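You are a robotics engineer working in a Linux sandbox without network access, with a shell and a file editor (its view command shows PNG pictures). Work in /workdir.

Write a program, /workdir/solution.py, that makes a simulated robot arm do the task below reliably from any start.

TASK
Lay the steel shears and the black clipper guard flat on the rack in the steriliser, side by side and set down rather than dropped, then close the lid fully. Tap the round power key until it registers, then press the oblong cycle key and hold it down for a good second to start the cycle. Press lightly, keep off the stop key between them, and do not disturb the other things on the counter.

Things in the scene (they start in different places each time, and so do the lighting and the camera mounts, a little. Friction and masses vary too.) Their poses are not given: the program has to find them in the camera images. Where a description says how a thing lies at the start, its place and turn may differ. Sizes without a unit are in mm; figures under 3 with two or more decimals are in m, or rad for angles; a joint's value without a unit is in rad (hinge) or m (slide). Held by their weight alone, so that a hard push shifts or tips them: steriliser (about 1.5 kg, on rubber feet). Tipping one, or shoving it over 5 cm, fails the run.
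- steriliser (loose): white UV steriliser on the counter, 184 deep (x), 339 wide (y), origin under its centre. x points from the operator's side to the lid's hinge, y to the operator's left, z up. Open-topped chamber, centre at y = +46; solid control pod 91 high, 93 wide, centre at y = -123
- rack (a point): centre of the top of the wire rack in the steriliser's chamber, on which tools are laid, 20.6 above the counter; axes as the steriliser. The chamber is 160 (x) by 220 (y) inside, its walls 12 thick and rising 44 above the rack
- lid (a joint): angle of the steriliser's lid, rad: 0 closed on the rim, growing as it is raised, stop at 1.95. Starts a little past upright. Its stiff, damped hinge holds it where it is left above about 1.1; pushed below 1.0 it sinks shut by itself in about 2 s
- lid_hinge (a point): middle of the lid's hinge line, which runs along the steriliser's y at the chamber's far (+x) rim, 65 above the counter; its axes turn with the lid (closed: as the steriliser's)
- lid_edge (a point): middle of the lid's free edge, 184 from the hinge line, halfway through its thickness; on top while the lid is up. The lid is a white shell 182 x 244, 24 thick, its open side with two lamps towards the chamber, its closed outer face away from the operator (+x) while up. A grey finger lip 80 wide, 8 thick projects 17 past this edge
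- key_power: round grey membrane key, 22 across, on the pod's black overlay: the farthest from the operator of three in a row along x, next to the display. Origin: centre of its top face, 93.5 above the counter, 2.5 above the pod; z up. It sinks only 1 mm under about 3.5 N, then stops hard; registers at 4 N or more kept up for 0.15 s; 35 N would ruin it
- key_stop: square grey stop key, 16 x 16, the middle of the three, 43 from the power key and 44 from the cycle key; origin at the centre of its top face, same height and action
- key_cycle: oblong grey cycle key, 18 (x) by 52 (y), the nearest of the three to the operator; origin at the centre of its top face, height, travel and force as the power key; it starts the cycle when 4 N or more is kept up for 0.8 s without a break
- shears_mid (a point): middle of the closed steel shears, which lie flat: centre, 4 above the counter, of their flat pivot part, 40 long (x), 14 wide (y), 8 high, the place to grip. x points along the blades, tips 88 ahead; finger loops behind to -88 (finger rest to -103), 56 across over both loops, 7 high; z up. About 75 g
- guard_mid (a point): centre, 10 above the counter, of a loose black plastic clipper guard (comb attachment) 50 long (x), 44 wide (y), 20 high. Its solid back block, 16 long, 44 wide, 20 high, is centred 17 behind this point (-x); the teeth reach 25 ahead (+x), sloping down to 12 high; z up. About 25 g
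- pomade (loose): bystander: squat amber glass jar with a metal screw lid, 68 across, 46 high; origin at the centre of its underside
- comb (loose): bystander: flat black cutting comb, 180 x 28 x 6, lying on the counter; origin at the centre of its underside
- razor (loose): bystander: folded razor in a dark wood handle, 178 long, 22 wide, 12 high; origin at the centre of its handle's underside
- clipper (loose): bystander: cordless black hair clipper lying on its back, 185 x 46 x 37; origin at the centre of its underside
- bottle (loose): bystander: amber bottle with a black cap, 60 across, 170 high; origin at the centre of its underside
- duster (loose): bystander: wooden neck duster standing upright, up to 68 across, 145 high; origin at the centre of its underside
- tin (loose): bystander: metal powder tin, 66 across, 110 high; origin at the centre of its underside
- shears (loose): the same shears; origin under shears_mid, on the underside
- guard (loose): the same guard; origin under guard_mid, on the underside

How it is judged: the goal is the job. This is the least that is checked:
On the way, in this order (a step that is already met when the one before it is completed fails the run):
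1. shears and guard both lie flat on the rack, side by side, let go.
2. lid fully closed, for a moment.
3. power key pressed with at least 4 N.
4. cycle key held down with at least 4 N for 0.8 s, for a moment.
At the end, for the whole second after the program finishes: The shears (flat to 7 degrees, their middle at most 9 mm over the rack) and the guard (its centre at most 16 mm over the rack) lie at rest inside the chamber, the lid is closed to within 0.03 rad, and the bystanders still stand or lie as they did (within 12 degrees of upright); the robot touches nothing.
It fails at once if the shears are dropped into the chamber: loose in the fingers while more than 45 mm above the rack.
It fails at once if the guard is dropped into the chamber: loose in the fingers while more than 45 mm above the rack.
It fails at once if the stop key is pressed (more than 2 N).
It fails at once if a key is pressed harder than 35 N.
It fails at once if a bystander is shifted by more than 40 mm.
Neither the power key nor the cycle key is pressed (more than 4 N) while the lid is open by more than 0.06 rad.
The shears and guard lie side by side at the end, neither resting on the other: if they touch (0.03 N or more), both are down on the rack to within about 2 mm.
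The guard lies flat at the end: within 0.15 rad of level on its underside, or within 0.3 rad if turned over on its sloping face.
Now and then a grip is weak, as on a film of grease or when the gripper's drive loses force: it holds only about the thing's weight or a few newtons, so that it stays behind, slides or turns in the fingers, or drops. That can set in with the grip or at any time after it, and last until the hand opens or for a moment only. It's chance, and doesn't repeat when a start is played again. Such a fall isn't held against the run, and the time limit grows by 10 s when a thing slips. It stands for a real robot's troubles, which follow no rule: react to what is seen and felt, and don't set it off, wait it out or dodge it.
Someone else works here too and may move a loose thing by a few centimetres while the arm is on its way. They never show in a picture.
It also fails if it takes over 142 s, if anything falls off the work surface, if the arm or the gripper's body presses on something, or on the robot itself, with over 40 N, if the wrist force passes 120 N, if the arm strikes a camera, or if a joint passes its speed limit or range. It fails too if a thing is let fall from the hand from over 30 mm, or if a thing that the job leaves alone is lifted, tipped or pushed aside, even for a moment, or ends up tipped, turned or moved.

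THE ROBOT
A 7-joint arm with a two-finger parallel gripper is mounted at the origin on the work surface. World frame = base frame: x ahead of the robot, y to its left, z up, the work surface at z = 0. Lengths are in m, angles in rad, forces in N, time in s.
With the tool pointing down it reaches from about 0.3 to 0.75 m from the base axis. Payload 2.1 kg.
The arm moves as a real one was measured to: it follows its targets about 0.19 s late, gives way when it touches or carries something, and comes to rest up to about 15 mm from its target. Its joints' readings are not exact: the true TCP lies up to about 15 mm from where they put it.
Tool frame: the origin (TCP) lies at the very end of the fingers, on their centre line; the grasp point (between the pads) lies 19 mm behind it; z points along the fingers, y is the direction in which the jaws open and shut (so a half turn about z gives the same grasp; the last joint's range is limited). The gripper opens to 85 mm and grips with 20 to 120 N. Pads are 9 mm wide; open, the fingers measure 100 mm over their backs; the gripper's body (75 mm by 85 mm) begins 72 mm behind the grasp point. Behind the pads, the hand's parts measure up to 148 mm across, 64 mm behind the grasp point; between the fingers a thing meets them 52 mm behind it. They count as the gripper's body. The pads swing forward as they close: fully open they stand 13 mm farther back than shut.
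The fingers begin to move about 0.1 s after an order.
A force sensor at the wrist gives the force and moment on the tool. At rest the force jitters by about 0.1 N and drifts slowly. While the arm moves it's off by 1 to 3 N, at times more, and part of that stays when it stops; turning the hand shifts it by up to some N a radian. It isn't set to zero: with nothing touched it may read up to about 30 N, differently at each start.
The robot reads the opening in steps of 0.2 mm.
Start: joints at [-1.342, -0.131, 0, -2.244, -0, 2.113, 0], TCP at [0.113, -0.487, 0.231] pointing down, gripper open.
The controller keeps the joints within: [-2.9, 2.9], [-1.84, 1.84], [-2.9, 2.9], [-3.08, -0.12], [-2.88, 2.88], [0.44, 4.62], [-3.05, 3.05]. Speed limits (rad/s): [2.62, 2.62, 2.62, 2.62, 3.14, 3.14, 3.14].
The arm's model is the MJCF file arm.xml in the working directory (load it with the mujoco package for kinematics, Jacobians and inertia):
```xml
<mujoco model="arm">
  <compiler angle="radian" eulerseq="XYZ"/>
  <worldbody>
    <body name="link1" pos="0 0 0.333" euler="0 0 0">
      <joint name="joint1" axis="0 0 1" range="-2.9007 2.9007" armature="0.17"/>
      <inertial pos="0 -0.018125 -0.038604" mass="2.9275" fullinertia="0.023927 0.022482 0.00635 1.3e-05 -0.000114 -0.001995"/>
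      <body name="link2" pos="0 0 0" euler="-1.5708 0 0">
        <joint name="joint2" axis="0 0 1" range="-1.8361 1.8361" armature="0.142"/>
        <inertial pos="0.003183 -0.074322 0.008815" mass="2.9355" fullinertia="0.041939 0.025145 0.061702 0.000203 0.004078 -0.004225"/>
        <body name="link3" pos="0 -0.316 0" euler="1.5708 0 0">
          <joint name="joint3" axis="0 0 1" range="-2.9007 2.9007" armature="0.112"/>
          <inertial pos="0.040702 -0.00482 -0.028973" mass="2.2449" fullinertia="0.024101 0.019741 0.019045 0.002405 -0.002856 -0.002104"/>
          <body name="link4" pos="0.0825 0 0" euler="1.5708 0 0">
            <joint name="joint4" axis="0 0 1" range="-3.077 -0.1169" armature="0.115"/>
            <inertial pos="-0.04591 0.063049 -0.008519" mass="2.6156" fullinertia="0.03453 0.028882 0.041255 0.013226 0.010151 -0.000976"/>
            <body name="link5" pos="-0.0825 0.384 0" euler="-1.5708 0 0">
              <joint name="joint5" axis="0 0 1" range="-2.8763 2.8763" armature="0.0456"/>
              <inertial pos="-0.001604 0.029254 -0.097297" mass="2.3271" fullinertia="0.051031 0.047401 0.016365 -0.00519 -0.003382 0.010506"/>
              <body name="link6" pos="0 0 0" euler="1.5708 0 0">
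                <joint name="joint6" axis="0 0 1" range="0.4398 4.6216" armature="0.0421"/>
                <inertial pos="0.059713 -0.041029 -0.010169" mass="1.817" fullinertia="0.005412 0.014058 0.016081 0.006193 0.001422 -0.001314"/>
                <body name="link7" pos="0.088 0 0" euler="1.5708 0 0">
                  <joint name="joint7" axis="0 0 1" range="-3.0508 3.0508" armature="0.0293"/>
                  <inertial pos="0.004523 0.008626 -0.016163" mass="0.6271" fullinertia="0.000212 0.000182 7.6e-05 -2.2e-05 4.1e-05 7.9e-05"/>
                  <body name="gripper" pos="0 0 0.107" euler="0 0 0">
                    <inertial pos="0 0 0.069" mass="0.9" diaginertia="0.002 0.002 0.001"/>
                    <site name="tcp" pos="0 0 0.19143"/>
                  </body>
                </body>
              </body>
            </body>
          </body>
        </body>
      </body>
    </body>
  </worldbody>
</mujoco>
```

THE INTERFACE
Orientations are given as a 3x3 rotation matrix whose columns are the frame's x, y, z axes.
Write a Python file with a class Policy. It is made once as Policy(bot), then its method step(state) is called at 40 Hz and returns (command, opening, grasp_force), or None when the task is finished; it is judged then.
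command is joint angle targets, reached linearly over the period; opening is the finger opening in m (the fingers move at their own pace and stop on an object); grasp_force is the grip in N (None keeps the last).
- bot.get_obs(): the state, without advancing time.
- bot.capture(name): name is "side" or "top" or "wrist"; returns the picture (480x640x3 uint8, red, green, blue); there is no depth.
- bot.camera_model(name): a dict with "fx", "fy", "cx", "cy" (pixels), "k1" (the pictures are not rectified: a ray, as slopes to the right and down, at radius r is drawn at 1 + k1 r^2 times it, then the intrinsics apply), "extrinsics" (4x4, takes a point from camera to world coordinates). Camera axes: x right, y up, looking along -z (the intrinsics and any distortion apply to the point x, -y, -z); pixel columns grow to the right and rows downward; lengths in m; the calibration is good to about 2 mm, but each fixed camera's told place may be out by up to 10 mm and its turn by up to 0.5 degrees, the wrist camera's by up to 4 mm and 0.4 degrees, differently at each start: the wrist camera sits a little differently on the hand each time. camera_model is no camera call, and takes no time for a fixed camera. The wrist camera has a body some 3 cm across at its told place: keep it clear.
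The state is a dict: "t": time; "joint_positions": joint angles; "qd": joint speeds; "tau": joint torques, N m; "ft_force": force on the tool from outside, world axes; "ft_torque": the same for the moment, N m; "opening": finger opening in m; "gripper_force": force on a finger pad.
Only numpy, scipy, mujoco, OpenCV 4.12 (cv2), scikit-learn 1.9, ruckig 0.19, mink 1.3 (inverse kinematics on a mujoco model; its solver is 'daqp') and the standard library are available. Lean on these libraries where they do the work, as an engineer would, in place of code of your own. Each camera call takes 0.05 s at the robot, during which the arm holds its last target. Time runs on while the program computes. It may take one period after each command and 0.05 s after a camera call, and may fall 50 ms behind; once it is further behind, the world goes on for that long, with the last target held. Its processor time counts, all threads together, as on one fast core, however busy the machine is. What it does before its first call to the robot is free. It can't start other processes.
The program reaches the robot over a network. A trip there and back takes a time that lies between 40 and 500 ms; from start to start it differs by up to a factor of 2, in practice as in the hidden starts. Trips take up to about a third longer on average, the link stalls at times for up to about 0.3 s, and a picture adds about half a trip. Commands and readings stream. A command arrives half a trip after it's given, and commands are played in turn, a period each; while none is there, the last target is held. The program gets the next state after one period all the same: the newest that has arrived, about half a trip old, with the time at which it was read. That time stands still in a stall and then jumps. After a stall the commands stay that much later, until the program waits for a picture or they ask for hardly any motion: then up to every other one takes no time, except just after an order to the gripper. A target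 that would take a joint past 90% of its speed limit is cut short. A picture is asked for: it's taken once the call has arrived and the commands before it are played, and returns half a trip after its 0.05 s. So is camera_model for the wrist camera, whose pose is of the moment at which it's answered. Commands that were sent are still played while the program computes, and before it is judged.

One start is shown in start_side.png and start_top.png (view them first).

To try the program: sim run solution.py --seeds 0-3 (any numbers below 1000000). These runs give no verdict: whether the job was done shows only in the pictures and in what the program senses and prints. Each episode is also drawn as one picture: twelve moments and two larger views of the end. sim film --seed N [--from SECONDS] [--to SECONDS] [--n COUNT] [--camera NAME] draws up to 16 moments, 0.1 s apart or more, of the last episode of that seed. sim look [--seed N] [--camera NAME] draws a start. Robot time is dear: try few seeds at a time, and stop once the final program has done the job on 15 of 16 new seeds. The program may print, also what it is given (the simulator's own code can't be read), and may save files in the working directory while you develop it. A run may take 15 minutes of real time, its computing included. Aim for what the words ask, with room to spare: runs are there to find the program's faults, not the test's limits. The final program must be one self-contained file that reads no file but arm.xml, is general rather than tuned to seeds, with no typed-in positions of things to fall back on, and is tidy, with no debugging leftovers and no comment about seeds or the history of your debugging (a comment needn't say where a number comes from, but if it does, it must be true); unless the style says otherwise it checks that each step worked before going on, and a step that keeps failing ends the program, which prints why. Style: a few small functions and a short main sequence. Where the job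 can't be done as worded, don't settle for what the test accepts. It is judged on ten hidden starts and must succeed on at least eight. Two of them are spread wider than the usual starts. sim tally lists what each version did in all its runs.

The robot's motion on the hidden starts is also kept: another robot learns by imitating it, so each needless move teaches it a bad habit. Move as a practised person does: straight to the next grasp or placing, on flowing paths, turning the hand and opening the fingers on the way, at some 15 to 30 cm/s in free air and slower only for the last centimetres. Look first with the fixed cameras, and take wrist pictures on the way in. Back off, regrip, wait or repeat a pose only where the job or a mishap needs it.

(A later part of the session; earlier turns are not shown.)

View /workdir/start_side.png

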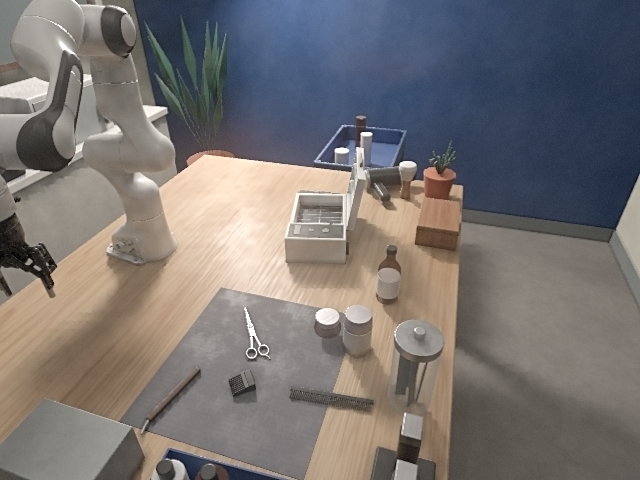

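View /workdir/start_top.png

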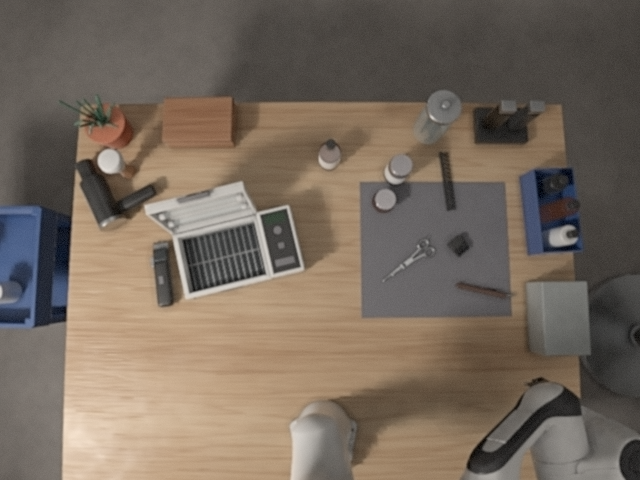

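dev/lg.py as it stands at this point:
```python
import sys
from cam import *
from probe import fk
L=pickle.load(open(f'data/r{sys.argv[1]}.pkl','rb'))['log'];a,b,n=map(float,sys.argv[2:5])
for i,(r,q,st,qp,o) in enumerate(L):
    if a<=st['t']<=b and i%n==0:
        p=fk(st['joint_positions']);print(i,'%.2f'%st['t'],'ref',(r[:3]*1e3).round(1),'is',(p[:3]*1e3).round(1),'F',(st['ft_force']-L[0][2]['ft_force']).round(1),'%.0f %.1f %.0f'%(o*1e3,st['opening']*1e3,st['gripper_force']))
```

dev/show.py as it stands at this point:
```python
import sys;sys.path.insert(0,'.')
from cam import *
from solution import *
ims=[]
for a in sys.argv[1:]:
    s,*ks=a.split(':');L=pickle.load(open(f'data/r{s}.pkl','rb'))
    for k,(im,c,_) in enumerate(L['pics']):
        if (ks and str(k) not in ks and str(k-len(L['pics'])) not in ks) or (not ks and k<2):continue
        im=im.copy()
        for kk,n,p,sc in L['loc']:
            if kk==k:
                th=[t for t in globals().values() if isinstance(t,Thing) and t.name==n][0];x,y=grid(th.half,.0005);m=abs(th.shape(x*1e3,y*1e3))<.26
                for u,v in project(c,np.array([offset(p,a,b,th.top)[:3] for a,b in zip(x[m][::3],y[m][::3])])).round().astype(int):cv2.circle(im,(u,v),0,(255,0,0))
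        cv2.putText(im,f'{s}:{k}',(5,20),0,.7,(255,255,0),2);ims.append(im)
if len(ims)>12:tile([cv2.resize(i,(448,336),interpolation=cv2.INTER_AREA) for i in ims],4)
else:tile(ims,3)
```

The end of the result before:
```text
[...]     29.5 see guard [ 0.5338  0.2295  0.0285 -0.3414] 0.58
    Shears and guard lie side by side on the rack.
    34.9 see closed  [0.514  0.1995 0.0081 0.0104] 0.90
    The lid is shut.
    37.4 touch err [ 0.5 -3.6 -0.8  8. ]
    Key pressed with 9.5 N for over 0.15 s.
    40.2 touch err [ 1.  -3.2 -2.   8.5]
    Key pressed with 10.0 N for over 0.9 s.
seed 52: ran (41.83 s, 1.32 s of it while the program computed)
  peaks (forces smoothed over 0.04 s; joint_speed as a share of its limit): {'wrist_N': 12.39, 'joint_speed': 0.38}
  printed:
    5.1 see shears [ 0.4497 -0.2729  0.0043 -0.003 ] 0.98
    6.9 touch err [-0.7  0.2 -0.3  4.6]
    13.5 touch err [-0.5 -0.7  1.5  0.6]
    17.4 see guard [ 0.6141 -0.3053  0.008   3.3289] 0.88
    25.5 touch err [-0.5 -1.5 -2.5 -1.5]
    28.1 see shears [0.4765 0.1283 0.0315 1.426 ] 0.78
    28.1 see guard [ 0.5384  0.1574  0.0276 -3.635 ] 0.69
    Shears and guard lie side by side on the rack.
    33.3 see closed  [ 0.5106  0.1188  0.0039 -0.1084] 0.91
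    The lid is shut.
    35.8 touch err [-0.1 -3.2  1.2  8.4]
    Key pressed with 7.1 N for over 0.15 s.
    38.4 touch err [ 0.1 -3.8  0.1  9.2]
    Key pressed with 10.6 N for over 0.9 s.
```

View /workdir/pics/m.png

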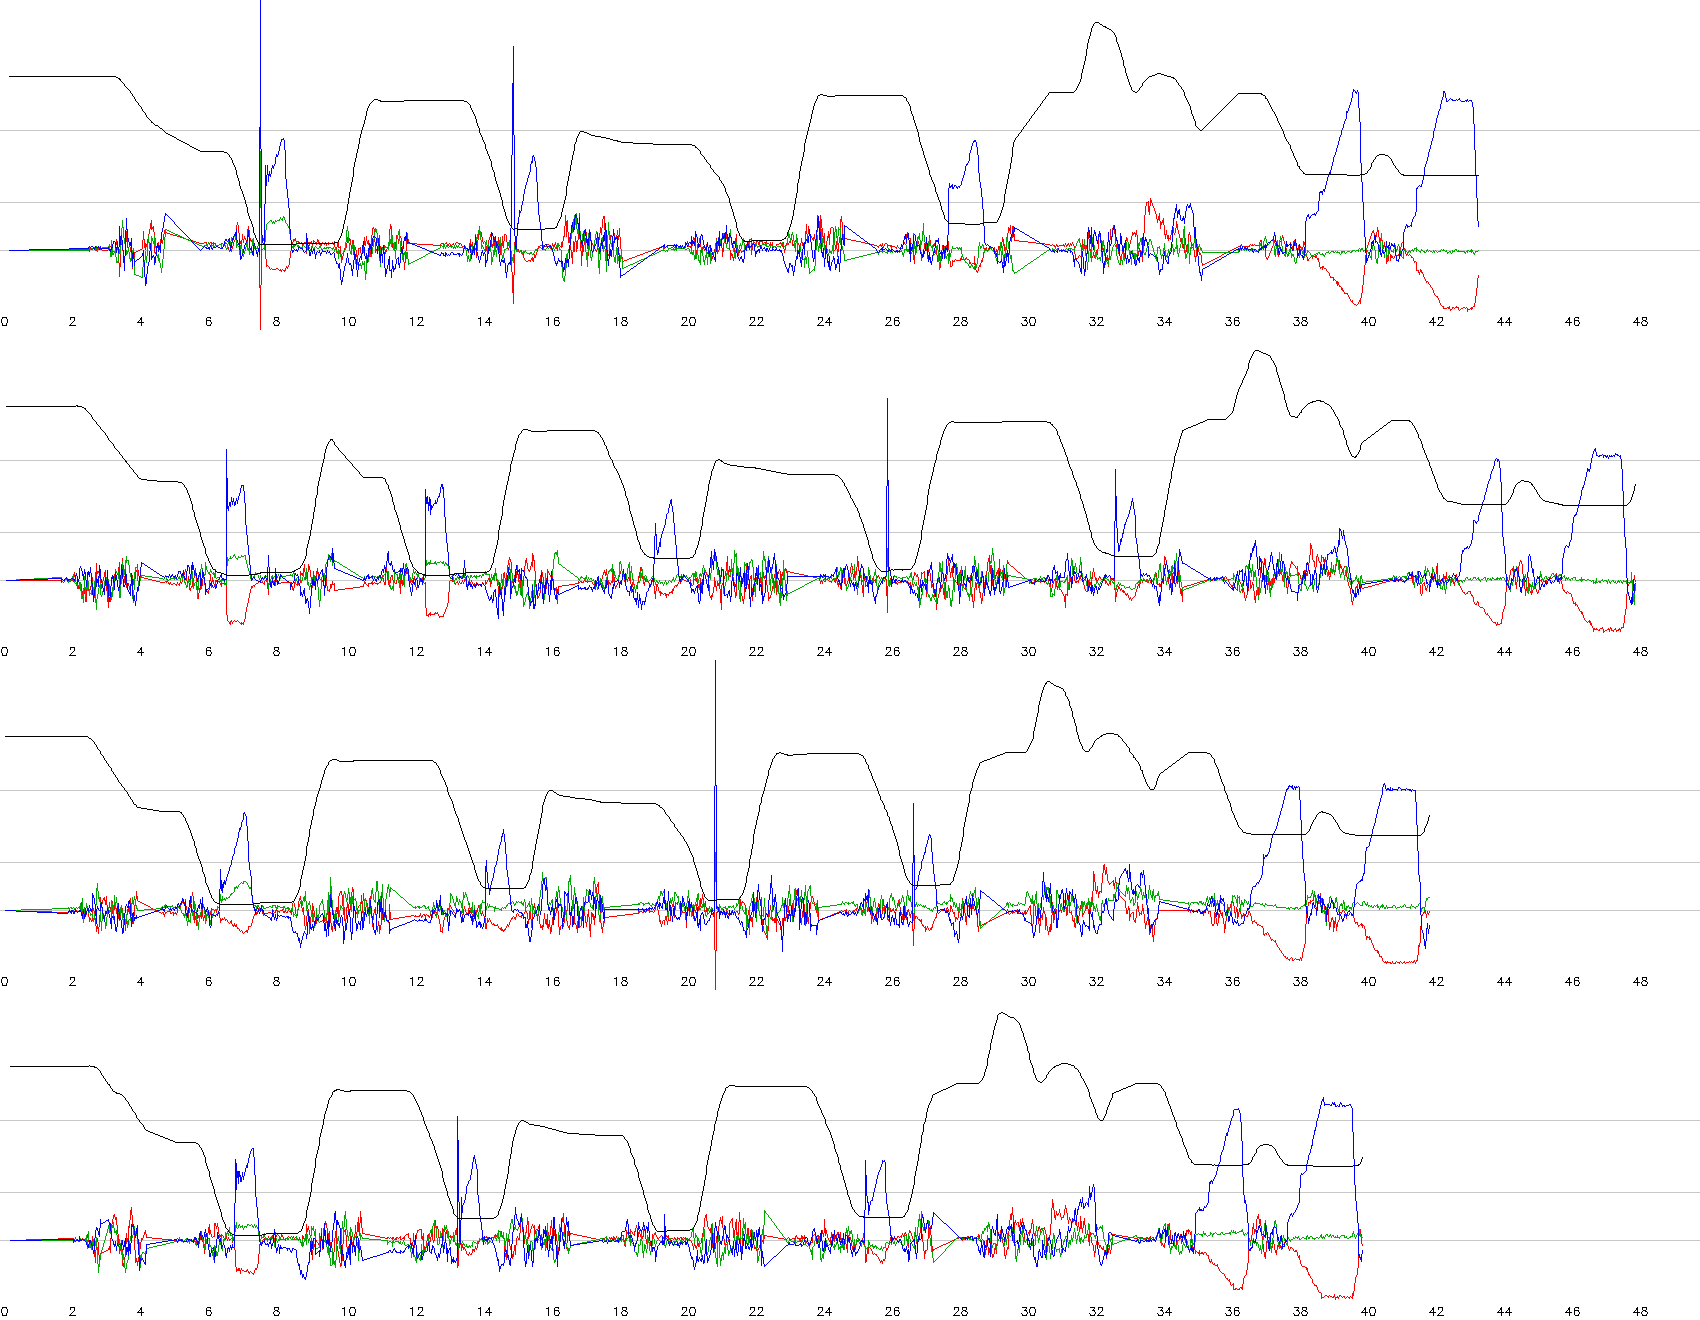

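```bash
cd /workdir; python dev/lg.py 25 6.4 9.6 3; echo; python dev/lg.py 25 12.4 14.6 6; echo; python dev/lg.py 27 20.5 21.1 1; grep "28.1 see" data/last.log; python dev/show.py 52:3:5:6 25:4 27:3:6
```

View /workdir/pics/m.png

```text
162 6.45 ref [ 500.6 -253.4    1.8] is [ 500.6 -252.5    9.8] F [-0.2  0.2  0.1] 37 37.0 0
165 6.52 ref [ 500.6 -253.4    0.4] is [ 500.5 -252.4    9. ] F [-0.2 -0.2  0.3] 37 37.0 0
168 6.59 ref [ 500.6 -253.4   -0.9] is [ 500.4 -252.4    7.9] F [-0.2 -0.  -0.2] 37 37.0 0
171 6.67 ref [ 500.6 -253.4   -1.8] is [ 500.3 -252.3    6.4] F [-2.4  0.4 10.9] 37 37.0 6
174 6.74 ref [ 500.6 -253.4   -1.6] is [ 500.4 -252.4    6.5] F [-3.5  1.8  6.5] 37 37.0 3
177 6.82 ref [ 500.6 -253.4   -0.7] is [ 500.4 -252.4    6.5] F [-3.4  1.8  6.9] 37 37.0 3
180 6.89 ref [ 500.6 -253.4    1.1] is [ 500.4 -252.4    6.5] F [-3.4  2.1  6.2] 37 37.0 3
183 6.98 ref [ 500.6 -253.4    3.6] is [ 500.4 -252.4    6.5] F [-3.4  1.7  6.4] 37 37.0 3
186 7.05 ref [ 500.6 -253.4    6. ] is [ 500.4 -252.4    6.5] F [-3.5  1.9  7.1] 37 37.0 3
189 7.11 ref [ 500.6 -253.4    7.8] is [ 500.4 -252.4    6.5] F [-3.6  2.1  7.8] 37 37.0 4
192 7.17 ref [ 500.6 -253.4    8.7] is [ 500.4 -252.4    6.5] F [-3.7  1.9  7.9] 0 37.0 4
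195 7.22 ref [ 500.6 -253.4    8.9] is [ 500.4 -252.4    6.6] F [-2.9  1.8  5.1] 0 37.0 2
198 7.22 ref [ 500.6 -253.4    8.9] is [ 500.4 -252.4    6.6] F [-2.9  1.8  5.1] 0 37.0 2
201 7.41 ref [ 500.6 -253.4    8.9] is [ 500.6 -252.5    6.9] F [-0.5 -0.1 -0. ] 0 37.0 0
204 7.42 ref [ 500.6 -253.4    8.9] is [ 500.6 -252.5    7. ] F [-0.6  0.   0.1] 0 37.0 0
207 7.50 ref [ 500.6 -253.4    8.9] is [ 501.  -252.7    7.8] F [-0.4  0.6  0.1] 0 37.0 0
210 7.65 ref [ 500.6 -253.4    8.9] is [ 501.8 -253.1    9.3] F [-0.   0.2 -0.1] 0 37.0 0
213 7.72 ref [ 500.6 -253.4    8.9] is [ 501.9 -253.2    9.5] F [-0.1  0.2  0.2] 0 37.0 0
216 7.79 ref [ 500.6 -253.4    8.9] is [ 501.9 -253.2    9.5] F [-0.1  0.3  0.2] 0 27.4 0
219 7.86 ref [ 500.6 -253.4    8.9] is [ 501.9 -253.2    9.5] F [-0.2  0.3  0.1] 0 17.4 0
222 7.96 ref [ 500.6 -253.4    8.9] is [ 502.2 -253.3    9.8] F [-0.6 -0.1 -0.5] 0 11.3 36
225 8.02 ref [ 500.6 -253.4    8.9] is [ 502.2 -253.3    9.8] F [ 0.1  0.3 -0.1] 0 11.3 36
228 8.09 ref [ 500.6 -253.4    9.3] is [ 502.2 -253.3    9.8] F [0.4 0.4 0. ] 0 11.3 35
231 8.14 ref [ 500.6 -253.4   11.4] is [ 502.2 -253.4    9.8] F [-0.   0.1  0.4] 0 11.3 35
234 8.24 ref [ 500.6 -253.4   16.7] is [ 502.2 -253.3    9.8] F [-0.3  0.1  0.4] 0 14.0 1
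237 8.28 ref [ 500.6 -253.4   26.4] is [ 502.2 -253.4    9.8] F [-0.2  0.3  0.3] 0 14.0 1
240 8.28 ref [ 500.6 -253.4   40.6] is [ 502.2 -253.4    9.8] F [-0.2  0.3  0.3] 0 14.0 1
243 8.28 ref [ 500.6 -253.4   58.1] is [ 502.2 -253.4    9.8] F [-0.2  0.3  0.3] 0 14.0 1
246 8.56 ref [ 500.6 -253.4   77.2] is [ 502.3 -253.4   10. ] F [-0.2  0.4 -0.8] 0 13.8 2
249 8.62 ref [ 500.6 -252.9   96.5] is [ 502.5 -253.6   11.2] F [-0.9  0.7 -0.2] 0 13.8 2
252 8.70 ref [ 500.4 -250.9  115.1] is [ 503.  -253.8   13.3] F [-0.2 -0.3  0.5] 0 13.8 2
255 8.77 ref [ 500.  -246.5  132.8] is [ 503.4 -254.    15.1] F [0.2 0.2 0.2] 0 13.6 2
258 8.85 ref [ 499.3 -239.   149.1] is [ 503.7 -254.2   17.9] F [ 0.7  0.3 -1.3] 37 1.9 0
261 8.93 ref [ 498.4 -229.1  163.8] is [ 504.  -254.3   23.7] F [ 0.7  0.5 -1. ] 37 0.0 0
264 9.00 ref [ 497.5 -219.1  175.4] is [ 504.1 -254.3   34.4] F [ 0.4  1.  -1.7] 37 0.0 0
267 9.03 ref [ 497.1 -212.2  182.1] is [ 504.  -254.3   39. ] F [ 0.3  0.7 -1.6] 37 0.0 0
270 9.10 ref [ 497.3 -211.   182.6] is [ 504.  -254.3   55.9] F [ 1.1 -0.8 -2.8] 37 0.0 0
273 9.22 ref [ 498.2 -215.9  176.9] is [ 504.7 -254.7   87.1] F [ 0.5 -0.3  0.1] 37 0.0 0
276 9.29 ref [ 499.6 -225.2  167. ] is [ 505.  -254.5  107.3] F [-0.3 -0.1 -0.3] 37 0.0 0
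279 9.31 ref [ 501.1 -235.8  156.4] is [ 505.  -254.2  111.6] F [0.5 0.  0.1] 37 0.0 0
282 9.38 ref [ 502.4 -244.6  147.7] is [ 504.9 -251.5  128.2] F [ 0.6 -1.1  0.1] 37 0.0 0
285 9.53 ref [ 503.2 -250.3  142.2] is [ 504.  -234.4  162.8] F [-0.6  0.2 -1. ] 37 6.0 0

372 12.50 ref [ 498.4 -257.6   -1.9] is [ 497.6 -257.     6.8] F [-0.2  0.3  0.3] 37 37.0 0
378 12.62 ref [ 498.4 -257.6   -1.9] is [ 497.7 -257.     6.5] F [-2.8  1.4  6.1] 37 37.0 3
384 12.80 ref [ 498.4 -257.6    1.5] is [ 497.7 -257.     6.5] F [-2.7  1.5  6.4] 37 37.0 3
390 12.96 ref [ 498.4 -257.6    6.6] is [ 497.7 -257.     6.5] F [-3.1  1.5  7.5] 37 37.0 4
396 13.10 ref [ 498.4 -257.6    8.9] is [ 497.7 -257.1    6.5] F [-2.7  1.3  4.6] 0 37.0 2
402 13.26 ref [ 498.4 -257.6    9. ] is [ 497.8 -257.1    6.8] F [-0.   0.1  0.2] 0 37.0 0
408 13.39 ref [ 498.4 -257.6    9. ] is [ 498.5 -257.4    8. ] F [-0.4  0.2  0.4] 0 37.0 0
414 13.55 ref [ 498.4 -257.6    9. ] is [ 499.1 -257.7    9.1] F [-0.3  0.3  0.3] 0 29.9 0
420 13.71 ref [ 498.4 -257.6    9. ] is [ 499.3 -257.9    9.5] F [0.2 0.2 0.3] 0 11.3 36
426 13.85 ref [ 498.4 -257.6    9.4] is [ 499.4 -257.9    9.5] F [-0.4  0.4 -0.4] 0 11.3 36
432 14.01 ref [ 498.4 -257.6   16.7] is [ 499.4 -257.9    9.5] F [-0.2  0.3 -0.3] 0 11.3 36
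438 14.12 ref [ 498.4 -257.6   40.6] is [ 499.4 -257.9    9.5] F [-0.4  0.3 -0.3] 0 11.3 36
444 14.24 ref [ 498.4 -257.5   77.2] is [ 499.4 -257.9    9.5] F [-0.4  0.5 -0.5] 0 11.3 36
450 14.45 ref [ 498.2 -255.1  115.2] is [ 500.3 -258.4   17.6] F [-0.2  0.5 -1.3] 0 11.3 36
456 14.57 ref [ 497.2 -243.   149.2] is [ 500.8 -258.7   38.3] F [ 0.6  1.  -0.8] 0 11.3 36

651 20.50 ref [ 490.6 -287.    12.9] is [ 489.3 -287.1   51.6] F [0.8 0.6 0.2] 0 68.0 0
652 20.52 ref [ 490.6 -287.    12.9] is [ 489.3 -287.1   48.9] F [ 0.7  1.3 -1.1] 0 68.0 0
653 20.54 ref [ 490.6 -287.    12.9] is [ 489.3 -287.2   44.7] F [-0.1  1.3 -1.5] 0 68.0 0
654 20.57 ref [ 490.6 -287.    12.9] is [ 489.3 -287.2   40.7] F [ 0.   0.3 -0.8] 0 68.0 0
655 20.59 ref [ 490.6 -287.    12.9] is [ 489.4 -287.2   36.8] F [ 0.5  0.1 -1.7] 0 68.0 0
656 20.62 ref [ 490.6 -287.    12.9] is [ 489.4 -287.2   33. ] F [ 1.   0.  -0.4] 0 68.0 0
657 20.64 ref [ 490.6 -287.    12.9] is [ 489.4 -287.3   29.5] F [ 0.5  0.3 -0.4] 0 68.0 0
658 20.67 ref [ 490.6 -287.    12.9] is [ 489.4 -287.2   26.2] F [ 1.3  0.2 -0.2] 0 68.0 0
659 20.69 ref [ 490.6 -287.    12.9] is [ 489.4 -287.2   23.2] F [ 0.7  0.8 -0.4] 0 68.0 0
660 20.73 ref [ 490.6 -287.    12.9] is [ 489.3 -287.2   19.1] F [-0.1  0.4 -1.1] 0 68.0 0
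661 20.76 ref [ 490.6 -287.    12.9] is [ 489.3 -287.2   17.1] F [ 0.7 -0.5 -1.2] 0 68.0 0
662 20.78 ref [ 490.6 -287.    12.9] is [ 489.2 -287.2   15.4] F [-0.2 -0.5 -1.2] 0 68.0 0
663 20.81 ref [ 490.6 -287.    12.9] is [ 489.2 -287.1   14.2] F [ 0.1 -0.4 -1. ] 0 68.0 0
664 20.82 ref [ 490.6 -287.    12.9] is [ 489.2 -287.2   13.9] F [-0.1 -0.2 -1.1] 0 68.0 0
665 20.84 ref [ 490.6 -287.    12.9] is [ 489.1 -287.1   13. ] F [-0.3 -0.  -0.8] 0 68.0 0
666 20.87 ref [ 490.6 -287.    12.9] is [ 489.1 -287.1   12.5] F [-0.2  0.3 -0.8] 0 68.0 0
667 20.89 ref [ 490.6 -287.    12.9] is [ 489.1 -287.1   12.3] F [-0.  -0.1 -0.6] 0 65.6 0
668 20.92 ref [ 490.6 -287.    12.9] is [ 489.1 -287.1   12.2] F [-0.3  0.1 -0.3] 0 62.0 0
669 20.93 ref [ 490.6 -287.    12.9] is [ 489.1 -287.1   12.2] F [-0.3  0.2 -0. ] 0 59.5 0
670 20.96 ref [ 490.6 -287.    12.9] is [ 489.1 -287.1   12.2] F [-0.3  0.2  0.1] 0 55.8 0
671 20.98 ref [ 490.6 -287.    12.9] is [ 489.1 -287.1   12.2] F [-0.6 -0.  -0.3] 0 52.2 0
672 21.01 ref [ 490.6 -287.    12.9] is [ 489.2 -287.1   12.2] F [ 0.  -0.1 -0.1] 0 48.4 0
673 21.05 ref [ 490.6 -287.    12.9] is [ 489.3 -287.2   12.4] F [-7.4  4.8 26.4] 0 42.5 32
674 21.07 ref [ 490.6 -287.    12.9] is [ 489.7 -287.5   13.3] F [-0.2  0.6  0.1] 0 42.1 37
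675 21.10 ref [ 490.6 -287.    12.9] is [ 490.1 -287.6   13.8] F [-0.2  0.1  0.2] 0 42.1 37
    28.1 see control [ 0.4919 -0.0479  0.007  -0.1178] 0.89
    28.1 see shears [0.4765 0.1283 0.0315 1.426 ] 0.78
    28.1 see guard [ 0.5384  0.1574  0.0276 -3.635 ] 0.69
```

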